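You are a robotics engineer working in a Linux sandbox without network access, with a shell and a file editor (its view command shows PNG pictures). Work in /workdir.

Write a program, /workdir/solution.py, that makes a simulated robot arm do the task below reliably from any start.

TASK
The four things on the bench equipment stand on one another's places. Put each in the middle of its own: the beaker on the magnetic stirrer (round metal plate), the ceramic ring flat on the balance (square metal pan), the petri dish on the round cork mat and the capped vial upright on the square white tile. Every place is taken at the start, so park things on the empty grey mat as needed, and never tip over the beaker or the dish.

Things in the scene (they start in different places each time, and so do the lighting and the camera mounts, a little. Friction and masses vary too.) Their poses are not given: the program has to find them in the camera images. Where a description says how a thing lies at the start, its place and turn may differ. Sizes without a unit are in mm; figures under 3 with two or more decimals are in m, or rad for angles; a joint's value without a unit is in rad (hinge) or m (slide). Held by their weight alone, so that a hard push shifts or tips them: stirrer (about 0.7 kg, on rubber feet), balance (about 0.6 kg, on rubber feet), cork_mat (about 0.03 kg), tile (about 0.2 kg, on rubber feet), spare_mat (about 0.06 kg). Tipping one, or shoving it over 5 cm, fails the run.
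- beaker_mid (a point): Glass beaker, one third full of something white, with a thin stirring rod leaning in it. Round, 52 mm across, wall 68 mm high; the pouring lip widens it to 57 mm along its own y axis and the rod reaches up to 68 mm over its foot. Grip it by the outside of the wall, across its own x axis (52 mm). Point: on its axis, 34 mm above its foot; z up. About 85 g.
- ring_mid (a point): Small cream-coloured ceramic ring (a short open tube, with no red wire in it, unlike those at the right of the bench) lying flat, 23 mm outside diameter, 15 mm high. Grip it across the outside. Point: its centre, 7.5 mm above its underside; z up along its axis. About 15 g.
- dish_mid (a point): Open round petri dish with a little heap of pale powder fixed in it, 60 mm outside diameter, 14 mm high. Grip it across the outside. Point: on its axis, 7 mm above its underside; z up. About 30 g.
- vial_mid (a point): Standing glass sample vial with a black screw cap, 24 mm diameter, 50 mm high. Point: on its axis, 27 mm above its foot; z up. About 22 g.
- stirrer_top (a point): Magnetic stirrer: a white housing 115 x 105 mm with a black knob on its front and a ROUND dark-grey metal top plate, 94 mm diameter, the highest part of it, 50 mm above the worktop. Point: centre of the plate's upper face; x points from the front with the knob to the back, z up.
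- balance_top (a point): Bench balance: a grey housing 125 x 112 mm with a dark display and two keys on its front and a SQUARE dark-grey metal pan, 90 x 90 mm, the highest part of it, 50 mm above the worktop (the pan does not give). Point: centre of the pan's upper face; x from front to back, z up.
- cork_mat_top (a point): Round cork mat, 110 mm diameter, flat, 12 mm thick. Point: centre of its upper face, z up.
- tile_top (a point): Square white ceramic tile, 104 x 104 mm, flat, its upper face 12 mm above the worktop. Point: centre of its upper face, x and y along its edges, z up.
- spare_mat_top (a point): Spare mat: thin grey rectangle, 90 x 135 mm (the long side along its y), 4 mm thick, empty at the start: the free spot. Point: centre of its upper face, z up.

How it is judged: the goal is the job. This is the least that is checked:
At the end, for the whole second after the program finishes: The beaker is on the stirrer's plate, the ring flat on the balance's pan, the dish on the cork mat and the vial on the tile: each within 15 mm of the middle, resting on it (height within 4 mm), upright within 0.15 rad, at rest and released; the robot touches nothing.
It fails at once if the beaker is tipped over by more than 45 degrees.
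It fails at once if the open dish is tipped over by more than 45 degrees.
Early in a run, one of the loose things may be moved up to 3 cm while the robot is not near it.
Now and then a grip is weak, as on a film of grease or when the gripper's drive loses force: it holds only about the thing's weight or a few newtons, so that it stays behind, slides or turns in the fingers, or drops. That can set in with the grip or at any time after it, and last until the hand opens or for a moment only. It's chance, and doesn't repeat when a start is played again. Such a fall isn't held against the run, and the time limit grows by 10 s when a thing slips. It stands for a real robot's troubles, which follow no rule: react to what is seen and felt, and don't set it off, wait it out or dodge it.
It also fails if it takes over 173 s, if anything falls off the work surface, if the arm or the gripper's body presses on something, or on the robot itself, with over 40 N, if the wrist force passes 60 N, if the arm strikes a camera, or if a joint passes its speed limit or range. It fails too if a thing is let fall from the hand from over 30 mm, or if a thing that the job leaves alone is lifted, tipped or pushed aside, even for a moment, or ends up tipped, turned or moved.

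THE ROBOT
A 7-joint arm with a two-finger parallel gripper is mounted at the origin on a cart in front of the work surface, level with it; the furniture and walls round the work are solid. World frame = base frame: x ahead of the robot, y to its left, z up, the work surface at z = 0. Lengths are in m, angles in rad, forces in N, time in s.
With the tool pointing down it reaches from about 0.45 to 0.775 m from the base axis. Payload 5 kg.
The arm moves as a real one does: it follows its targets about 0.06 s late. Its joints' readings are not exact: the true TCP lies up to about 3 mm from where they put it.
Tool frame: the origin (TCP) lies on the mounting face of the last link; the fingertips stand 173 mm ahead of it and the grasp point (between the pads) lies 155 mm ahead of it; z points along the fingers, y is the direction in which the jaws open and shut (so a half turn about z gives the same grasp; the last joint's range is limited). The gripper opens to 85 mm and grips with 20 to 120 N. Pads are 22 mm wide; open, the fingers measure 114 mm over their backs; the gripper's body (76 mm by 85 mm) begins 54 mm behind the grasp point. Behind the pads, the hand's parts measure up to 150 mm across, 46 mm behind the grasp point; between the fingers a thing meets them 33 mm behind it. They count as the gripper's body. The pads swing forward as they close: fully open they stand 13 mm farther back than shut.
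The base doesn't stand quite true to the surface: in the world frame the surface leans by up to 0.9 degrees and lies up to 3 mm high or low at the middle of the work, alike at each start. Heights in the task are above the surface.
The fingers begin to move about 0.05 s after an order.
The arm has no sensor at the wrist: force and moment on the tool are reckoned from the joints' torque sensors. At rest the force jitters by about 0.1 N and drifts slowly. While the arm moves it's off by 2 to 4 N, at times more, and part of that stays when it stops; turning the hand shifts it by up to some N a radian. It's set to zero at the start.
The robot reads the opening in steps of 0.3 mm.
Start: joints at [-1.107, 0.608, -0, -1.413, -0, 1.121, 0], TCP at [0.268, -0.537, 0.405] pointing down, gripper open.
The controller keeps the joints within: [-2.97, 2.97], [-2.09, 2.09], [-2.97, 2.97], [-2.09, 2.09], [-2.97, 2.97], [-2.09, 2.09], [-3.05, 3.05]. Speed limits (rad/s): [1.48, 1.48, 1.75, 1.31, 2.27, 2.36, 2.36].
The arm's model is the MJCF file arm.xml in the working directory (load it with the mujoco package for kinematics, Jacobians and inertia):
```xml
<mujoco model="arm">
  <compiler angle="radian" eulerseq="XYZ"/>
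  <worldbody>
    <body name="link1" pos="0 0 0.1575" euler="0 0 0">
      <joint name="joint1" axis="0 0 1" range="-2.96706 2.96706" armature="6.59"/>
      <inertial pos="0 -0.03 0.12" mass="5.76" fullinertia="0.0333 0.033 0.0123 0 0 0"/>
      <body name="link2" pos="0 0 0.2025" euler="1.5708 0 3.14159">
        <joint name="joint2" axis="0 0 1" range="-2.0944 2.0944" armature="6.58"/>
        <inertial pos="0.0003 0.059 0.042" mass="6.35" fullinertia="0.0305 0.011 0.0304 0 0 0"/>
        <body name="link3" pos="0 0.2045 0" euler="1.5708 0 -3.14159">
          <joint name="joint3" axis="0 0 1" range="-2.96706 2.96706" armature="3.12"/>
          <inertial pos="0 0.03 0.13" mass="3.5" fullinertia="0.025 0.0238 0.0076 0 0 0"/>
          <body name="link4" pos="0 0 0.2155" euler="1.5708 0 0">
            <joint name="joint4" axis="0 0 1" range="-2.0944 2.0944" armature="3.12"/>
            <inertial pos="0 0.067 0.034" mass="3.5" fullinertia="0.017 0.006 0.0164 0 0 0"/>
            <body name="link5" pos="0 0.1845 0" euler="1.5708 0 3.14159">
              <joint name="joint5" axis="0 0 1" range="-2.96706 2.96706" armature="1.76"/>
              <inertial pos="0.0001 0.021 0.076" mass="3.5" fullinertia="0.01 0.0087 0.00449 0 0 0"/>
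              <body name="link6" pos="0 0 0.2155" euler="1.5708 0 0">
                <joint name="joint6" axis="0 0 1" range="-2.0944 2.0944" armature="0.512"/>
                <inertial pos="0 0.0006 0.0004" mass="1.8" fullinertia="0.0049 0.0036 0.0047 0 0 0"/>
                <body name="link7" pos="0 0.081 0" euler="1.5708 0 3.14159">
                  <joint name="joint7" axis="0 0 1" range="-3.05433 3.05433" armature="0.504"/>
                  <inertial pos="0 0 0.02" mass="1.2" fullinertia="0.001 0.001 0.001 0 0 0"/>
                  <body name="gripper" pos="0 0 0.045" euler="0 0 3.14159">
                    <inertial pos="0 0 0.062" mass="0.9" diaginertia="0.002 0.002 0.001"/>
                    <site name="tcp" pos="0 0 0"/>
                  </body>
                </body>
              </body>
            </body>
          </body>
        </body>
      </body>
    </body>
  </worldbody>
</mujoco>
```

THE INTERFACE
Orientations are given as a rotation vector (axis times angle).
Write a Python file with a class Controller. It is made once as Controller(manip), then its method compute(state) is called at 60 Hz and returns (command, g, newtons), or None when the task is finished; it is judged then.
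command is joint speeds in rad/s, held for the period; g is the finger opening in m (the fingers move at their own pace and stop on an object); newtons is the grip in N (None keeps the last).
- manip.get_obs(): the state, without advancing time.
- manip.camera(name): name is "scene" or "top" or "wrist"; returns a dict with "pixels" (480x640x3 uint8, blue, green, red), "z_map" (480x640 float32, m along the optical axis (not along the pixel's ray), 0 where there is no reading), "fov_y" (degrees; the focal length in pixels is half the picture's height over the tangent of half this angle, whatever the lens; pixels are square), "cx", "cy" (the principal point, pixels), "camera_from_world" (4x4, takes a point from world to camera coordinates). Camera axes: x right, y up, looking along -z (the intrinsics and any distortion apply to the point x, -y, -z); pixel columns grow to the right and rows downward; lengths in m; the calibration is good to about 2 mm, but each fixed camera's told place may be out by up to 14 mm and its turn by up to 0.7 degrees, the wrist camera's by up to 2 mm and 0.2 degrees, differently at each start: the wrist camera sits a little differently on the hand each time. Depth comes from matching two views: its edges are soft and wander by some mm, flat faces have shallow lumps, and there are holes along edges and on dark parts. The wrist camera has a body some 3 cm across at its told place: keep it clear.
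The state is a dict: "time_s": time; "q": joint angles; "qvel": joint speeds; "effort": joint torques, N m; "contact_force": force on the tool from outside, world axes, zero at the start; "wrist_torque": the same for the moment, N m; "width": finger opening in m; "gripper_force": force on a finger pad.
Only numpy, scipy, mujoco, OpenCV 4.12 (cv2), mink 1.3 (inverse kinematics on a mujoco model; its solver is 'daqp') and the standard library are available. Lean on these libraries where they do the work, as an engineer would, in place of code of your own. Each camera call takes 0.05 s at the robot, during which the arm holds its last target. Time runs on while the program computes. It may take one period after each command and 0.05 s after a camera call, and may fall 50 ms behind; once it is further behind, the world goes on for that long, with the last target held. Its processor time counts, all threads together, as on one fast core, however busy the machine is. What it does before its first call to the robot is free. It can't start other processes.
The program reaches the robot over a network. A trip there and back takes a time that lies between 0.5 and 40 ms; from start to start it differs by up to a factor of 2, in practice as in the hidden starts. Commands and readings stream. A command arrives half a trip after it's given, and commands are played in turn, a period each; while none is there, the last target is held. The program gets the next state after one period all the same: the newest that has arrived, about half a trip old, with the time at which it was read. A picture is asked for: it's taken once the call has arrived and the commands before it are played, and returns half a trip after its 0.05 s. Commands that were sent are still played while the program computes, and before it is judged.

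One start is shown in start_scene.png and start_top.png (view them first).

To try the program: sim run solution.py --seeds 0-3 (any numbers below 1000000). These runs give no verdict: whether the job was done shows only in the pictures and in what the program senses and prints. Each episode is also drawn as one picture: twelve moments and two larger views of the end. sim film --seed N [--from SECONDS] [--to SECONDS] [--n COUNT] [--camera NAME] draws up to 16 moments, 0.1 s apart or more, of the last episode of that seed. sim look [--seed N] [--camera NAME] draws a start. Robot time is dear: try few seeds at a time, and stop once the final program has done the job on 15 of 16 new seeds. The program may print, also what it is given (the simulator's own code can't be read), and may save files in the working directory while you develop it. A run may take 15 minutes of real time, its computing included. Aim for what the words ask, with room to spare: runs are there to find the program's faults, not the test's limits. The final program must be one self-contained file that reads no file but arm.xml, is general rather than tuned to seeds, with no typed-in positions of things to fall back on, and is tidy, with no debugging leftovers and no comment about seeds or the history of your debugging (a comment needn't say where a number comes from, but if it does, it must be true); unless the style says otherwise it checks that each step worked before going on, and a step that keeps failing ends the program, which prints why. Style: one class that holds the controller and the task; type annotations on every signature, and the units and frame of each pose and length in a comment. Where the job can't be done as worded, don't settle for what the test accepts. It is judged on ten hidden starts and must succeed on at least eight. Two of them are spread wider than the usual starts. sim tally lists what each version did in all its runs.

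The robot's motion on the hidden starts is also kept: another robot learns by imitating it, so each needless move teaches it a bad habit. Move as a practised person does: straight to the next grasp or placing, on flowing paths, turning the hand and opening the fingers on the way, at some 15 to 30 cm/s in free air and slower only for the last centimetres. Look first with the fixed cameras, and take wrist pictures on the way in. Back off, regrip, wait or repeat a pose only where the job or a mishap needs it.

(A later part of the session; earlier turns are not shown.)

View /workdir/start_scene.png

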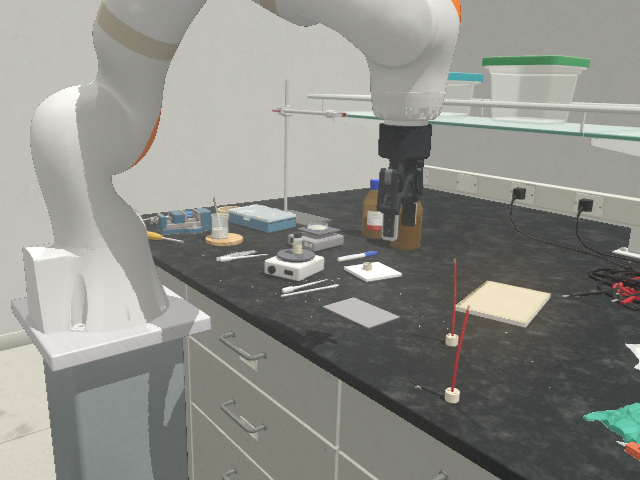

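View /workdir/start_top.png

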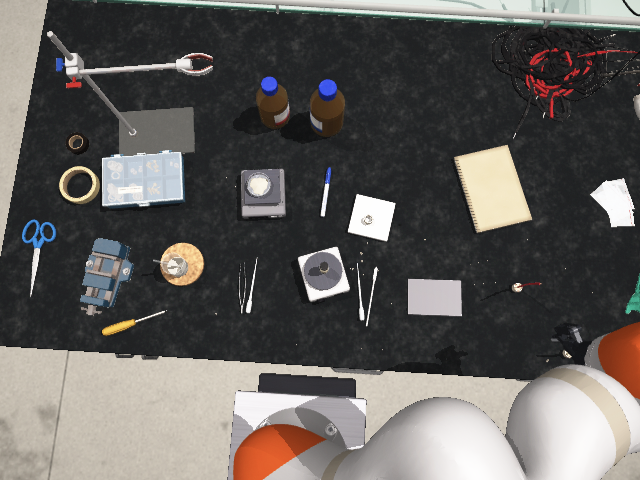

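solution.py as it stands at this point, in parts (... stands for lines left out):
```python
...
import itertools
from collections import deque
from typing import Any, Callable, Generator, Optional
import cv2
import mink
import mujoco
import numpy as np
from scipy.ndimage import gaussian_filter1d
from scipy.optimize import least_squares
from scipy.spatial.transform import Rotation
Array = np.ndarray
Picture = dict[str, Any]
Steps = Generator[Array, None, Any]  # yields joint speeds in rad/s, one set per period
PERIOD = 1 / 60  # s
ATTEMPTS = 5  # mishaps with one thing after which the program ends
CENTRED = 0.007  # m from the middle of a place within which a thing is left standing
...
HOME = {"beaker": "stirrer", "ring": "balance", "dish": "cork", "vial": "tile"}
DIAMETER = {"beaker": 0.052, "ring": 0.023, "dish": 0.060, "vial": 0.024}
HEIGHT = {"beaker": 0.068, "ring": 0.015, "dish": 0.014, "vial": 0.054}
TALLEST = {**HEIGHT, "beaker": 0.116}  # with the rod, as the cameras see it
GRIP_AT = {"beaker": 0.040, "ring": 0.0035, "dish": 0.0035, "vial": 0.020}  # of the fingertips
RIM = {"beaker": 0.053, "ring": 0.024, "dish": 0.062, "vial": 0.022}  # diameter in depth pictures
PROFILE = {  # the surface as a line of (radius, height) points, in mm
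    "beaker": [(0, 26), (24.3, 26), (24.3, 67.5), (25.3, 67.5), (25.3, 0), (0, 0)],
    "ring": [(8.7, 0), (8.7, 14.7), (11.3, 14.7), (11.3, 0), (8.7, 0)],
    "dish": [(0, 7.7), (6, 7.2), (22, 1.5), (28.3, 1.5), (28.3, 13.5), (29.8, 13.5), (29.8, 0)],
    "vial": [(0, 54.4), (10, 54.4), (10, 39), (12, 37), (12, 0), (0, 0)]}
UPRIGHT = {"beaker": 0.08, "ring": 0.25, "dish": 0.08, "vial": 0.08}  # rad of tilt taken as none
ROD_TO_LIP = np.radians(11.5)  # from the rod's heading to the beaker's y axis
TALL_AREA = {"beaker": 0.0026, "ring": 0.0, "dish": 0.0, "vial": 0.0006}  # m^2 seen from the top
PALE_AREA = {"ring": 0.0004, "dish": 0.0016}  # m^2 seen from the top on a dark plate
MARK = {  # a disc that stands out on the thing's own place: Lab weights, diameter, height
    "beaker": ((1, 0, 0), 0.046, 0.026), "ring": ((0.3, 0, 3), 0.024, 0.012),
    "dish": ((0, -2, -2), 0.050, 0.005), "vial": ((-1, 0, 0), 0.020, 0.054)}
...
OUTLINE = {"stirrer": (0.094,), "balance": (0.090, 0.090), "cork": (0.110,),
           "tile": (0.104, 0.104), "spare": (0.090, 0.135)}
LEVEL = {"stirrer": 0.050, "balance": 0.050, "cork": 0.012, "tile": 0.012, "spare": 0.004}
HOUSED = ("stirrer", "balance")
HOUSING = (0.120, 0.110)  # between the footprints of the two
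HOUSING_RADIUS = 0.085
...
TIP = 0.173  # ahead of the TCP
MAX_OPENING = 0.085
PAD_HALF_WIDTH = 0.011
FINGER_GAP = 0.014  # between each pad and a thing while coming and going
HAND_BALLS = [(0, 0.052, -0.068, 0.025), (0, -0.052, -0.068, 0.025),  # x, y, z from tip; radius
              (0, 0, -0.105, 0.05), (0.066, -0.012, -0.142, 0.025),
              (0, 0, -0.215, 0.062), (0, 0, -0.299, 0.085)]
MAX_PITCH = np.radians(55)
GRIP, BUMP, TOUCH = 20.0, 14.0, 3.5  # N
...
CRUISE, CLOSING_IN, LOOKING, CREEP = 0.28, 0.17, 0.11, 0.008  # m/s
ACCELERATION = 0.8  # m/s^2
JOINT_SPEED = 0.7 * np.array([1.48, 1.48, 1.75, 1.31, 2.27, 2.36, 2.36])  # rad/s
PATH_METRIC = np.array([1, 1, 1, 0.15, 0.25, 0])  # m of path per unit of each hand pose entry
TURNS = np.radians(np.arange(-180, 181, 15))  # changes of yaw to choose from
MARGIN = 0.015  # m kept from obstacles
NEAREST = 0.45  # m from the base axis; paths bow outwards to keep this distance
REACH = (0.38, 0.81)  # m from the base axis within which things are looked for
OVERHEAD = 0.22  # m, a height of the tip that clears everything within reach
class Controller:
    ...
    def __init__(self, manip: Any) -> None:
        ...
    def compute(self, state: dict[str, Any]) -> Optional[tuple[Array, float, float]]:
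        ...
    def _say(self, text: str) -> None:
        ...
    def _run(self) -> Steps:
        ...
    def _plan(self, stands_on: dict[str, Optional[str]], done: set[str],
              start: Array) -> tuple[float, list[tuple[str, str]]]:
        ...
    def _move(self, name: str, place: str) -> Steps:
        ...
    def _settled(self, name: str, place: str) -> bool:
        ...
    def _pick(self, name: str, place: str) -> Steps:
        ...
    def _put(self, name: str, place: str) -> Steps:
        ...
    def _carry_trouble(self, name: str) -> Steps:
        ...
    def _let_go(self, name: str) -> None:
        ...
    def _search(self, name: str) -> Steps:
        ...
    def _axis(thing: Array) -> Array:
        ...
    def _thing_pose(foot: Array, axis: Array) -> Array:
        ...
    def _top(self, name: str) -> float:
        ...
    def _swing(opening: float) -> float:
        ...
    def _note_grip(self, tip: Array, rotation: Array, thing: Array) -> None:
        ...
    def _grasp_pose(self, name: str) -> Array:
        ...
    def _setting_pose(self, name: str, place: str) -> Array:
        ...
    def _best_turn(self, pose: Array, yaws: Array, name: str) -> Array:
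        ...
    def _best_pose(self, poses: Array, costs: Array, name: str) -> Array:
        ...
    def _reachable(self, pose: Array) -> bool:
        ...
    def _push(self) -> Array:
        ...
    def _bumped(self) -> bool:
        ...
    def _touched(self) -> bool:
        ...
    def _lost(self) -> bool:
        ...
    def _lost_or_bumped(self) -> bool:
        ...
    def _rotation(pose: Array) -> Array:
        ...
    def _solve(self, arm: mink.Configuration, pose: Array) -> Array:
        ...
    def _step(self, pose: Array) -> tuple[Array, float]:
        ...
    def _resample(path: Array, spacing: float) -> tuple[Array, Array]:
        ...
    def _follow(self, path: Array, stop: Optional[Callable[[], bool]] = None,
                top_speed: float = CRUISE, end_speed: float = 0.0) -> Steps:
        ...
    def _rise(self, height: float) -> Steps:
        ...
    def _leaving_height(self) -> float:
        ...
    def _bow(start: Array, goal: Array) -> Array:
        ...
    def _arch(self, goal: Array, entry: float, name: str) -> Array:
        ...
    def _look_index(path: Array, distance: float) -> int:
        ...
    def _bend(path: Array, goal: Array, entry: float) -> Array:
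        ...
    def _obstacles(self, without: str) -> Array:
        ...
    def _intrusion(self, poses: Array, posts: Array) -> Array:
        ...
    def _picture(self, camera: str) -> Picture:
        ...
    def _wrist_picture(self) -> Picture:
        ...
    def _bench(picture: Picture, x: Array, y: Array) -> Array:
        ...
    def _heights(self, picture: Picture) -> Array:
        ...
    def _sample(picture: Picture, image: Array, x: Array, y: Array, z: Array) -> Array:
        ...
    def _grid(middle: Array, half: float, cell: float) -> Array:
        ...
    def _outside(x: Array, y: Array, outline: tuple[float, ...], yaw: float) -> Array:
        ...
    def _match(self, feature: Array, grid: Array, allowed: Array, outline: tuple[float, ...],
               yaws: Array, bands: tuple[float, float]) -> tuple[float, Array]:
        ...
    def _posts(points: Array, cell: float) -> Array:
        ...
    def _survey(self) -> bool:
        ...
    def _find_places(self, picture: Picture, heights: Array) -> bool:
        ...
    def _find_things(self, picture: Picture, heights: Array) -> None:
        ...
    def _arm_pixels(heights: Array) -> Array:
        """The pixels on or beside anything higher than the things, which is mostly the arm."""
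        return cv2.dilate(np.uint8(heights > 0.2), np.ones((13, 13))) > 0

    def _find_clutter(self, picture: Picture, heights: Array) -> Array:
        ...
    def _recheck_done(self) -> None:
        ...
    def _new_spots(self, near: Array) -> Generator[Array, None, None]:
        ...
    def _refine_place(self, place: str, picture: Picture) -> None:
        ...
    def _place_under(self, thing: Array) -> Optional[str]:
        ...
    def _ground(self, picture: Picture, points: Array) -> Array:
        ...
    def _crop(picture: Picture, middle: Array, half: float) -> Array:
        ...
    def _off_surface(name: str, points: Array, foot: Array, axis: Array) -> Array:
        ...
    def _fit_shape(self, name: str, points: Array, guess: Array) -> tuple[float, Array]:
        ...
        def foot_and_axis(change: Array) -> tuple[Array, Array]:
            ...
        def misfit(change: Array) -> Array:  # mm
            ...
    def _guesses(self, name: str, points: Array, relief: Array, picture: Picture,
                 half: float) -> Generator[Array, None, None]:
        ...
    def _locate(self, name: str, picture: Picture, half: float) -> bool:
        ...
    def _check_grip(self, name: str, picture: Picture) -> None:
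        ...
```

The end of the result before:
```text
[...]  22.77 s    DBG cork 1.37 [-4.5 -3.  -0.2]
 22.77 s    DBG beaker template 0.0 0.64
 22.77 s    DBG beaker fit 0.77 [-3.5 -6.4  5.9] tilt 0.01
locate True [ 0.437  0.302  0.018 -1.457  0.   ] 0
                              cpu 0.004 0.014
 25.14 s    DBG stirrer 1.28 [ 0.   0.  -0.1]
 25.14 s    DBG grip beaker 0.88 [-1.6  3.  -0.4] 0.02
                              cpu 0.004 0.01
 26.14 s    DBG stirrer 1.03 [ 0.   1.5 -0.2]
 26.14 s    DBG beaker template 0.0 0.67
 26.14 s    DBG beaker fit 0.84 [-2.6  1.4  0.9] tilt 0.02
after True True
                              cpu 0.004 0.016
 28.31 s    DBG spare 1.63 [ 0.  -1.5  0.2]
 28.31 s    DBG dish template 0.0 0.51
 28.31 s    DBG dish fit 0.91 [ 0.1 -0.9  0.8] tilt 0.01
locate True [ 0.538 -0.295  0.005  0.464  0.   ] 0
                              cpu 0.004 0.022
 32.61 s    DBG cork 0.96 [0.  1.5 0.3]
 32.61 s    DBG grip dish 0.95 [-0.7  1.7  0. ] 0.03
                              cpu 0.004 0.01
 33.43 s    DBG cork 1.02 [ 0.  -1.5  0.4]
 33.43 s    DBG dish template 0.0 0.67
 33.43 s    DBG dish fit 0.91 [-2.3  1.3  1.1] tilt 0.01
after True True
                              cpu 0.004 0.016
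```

```bash
cd /workdir; sed -i 's/np.ones((13, 13))/np.ones((21, 21))/' solution.py; cat solution.py devtail.py > dev.py; sim run dev.py --seeds 6-7 | grep -v template
```

```text
seed 6: ran (12.18 s, 0.21 s of it while the program computed)
  peaks (forces smoothed over 0.04 s; joint_speed as a share of its limit): {'wrist_N': 3.66, 'joint_speed': 0.71}
  printed:
      0.00 s  dish to spare
      0.92 s  dish: not where it was
      3.08 s  dish: not found within reach
      5.57 s  dish: not found within reach
      8.06 s  dish: not found within reach
     10.55 s  dish: not found within reach
     10.55 s  giving up: moving the dish keeps failing
    dump 1
seed 7: ran (31.01 s, 0.21 s of it while the program computed)
  peaks (forces smoothed over 0.04 s; joint_speed as a share of its limit): {'wrist_N': 12.13, 'joint_speed': 0.7}
  printed:
      0.00 s  beaker to spare
      2.10 s    DBG tile 1.22 [-7.5  0.   0.6]
      2.10 s    DBG beaker fit 0.71 [-6.7  3.1  1. ] tilt 0.02
      4.40 s    DBG spare 1.03 [ 3.  -1.5  0.2]
      4.40 s    DBG grip beaker 0.90 [-0.9  2.9  0.2] 0.03
      5.22 s    DBG spare 1.05 [0.  0.  0.2]
      5.22 s    DBG beaker fit 0.87 [-0.5  2.3  0.1] tilt 0.02
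      5.22 s  vial to tile
      7.37 s    DBG stirrer 1.37 [9.  0.  0.4]
      7.37 s    DBG vial fit 0.93 [6.9 3.5 4.9] tilt 0.03
     10.62 s    DBG tile 1.18 [ 0.  0. -0.]
     10.62 s    DBG grip vial 0.98 [-0.2  1.1 -0.2] 0.01
     11.53 s    DBG tile 1.25 [0.  0.  0.1]
     11.53 s    DBG vial fit 0.93 [-1.   0.7  0.7] tilt 0.02
     11.53 s  beaker to stirrer
     12.88 s    DBG spare 1.42 [-1.5  0.  -0.4]
     12.88 s    DBG beaker fit 0.84 [-0.5 -0.3 -0.5] tilt 0.02
     15.79 s    DBG stirrer 0.98 [0.  0.  0.1]
     15.79 s    DBG grip beaker 0.89 [-1.1  2.3 -0.1] 0.02
     16.72 s    DBG stirrer 1.06 [0. 0. 0.]
     16.72 s    DBG beaker fit 0.90 [-0.6  1.9  0.6] tilt 0.02
     16.72 s    DBG recheck vial 124 [-2.  0.]
     16.72 s  ring to spare
     18.27 s    DBG cork 1.52 [ 3.  -4.5 -0. ]
     18.27 s    DBG ring fit 0.95 [ 7.6 -2.2  1.8] tilt 0.05
     20.44 s    DBG spare 1.42 [0.  0.  0.2]
     20.44 s    DBG grip ring 0.90 [-0.4  1.   0.8] 0.02
     21.16 s    DBG spare 1.00 [0. 0. 0.]
     21.16 s    DBG ring fit 0.94 [-0.9  1.   0.3] tilt 0.03
     21.16 s    DBG recheck beaker 110 [4. 4.]
     21.16 s  dish to cork
     22.38 s    DBG balance 1.42 [4.5 0.  0.8]
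     22.38 s    DBG dish fit 0.90 [ 0.9 -1.2  4.5] tilt 0.01
     24.40 s    DBG cork 1.03 [ 0.  3. -0.]
     24.40 s    DBG grip dish 0.94 [-1.2  0.6  0.5] 0.02
     25.03 s    DBG cork 0.98 [ 1.5 -1.5  0.4]
     25.03 s    DBG dish fit 0.94 [-0.2  1.5  0.1] tilt 0.02
     25.03 s    DBG recheck vial 124 [-2.  0.]
     25.03 s  ring to balance
     26.20 s    DBG spare 1.65 [0.  0.  0.2]
     26.20 s    DBG ring fit 0.96 [ 0.3  0.  -0.2] tilt 0.01
     28.44 s    DBG balance 1.26 [ 0.   1.5 -0.5]
     28.44 s    DBG grip ring 0.88 [-0.   1.2  0.5] 0.04
     29.23 s    DBG balance 1.07 [1.5 0.  0. ]
     29.23 s    DBG ring fit 0.92 [-1.   0.1  0.2] tilt 0.02
     29.23 s    DBG recheck beaker 109 [4. 4.]
     29.23 s    DBG recheck vial 124 [-2.  0.]
     29.71 s  all four things stand on their own places
    dump 2
seed 6 drawn, picture: /workdir/pics/film_18_6.png
seed 7 drawn, picture: /workdir/pics/film_18_7.png
2 run
```

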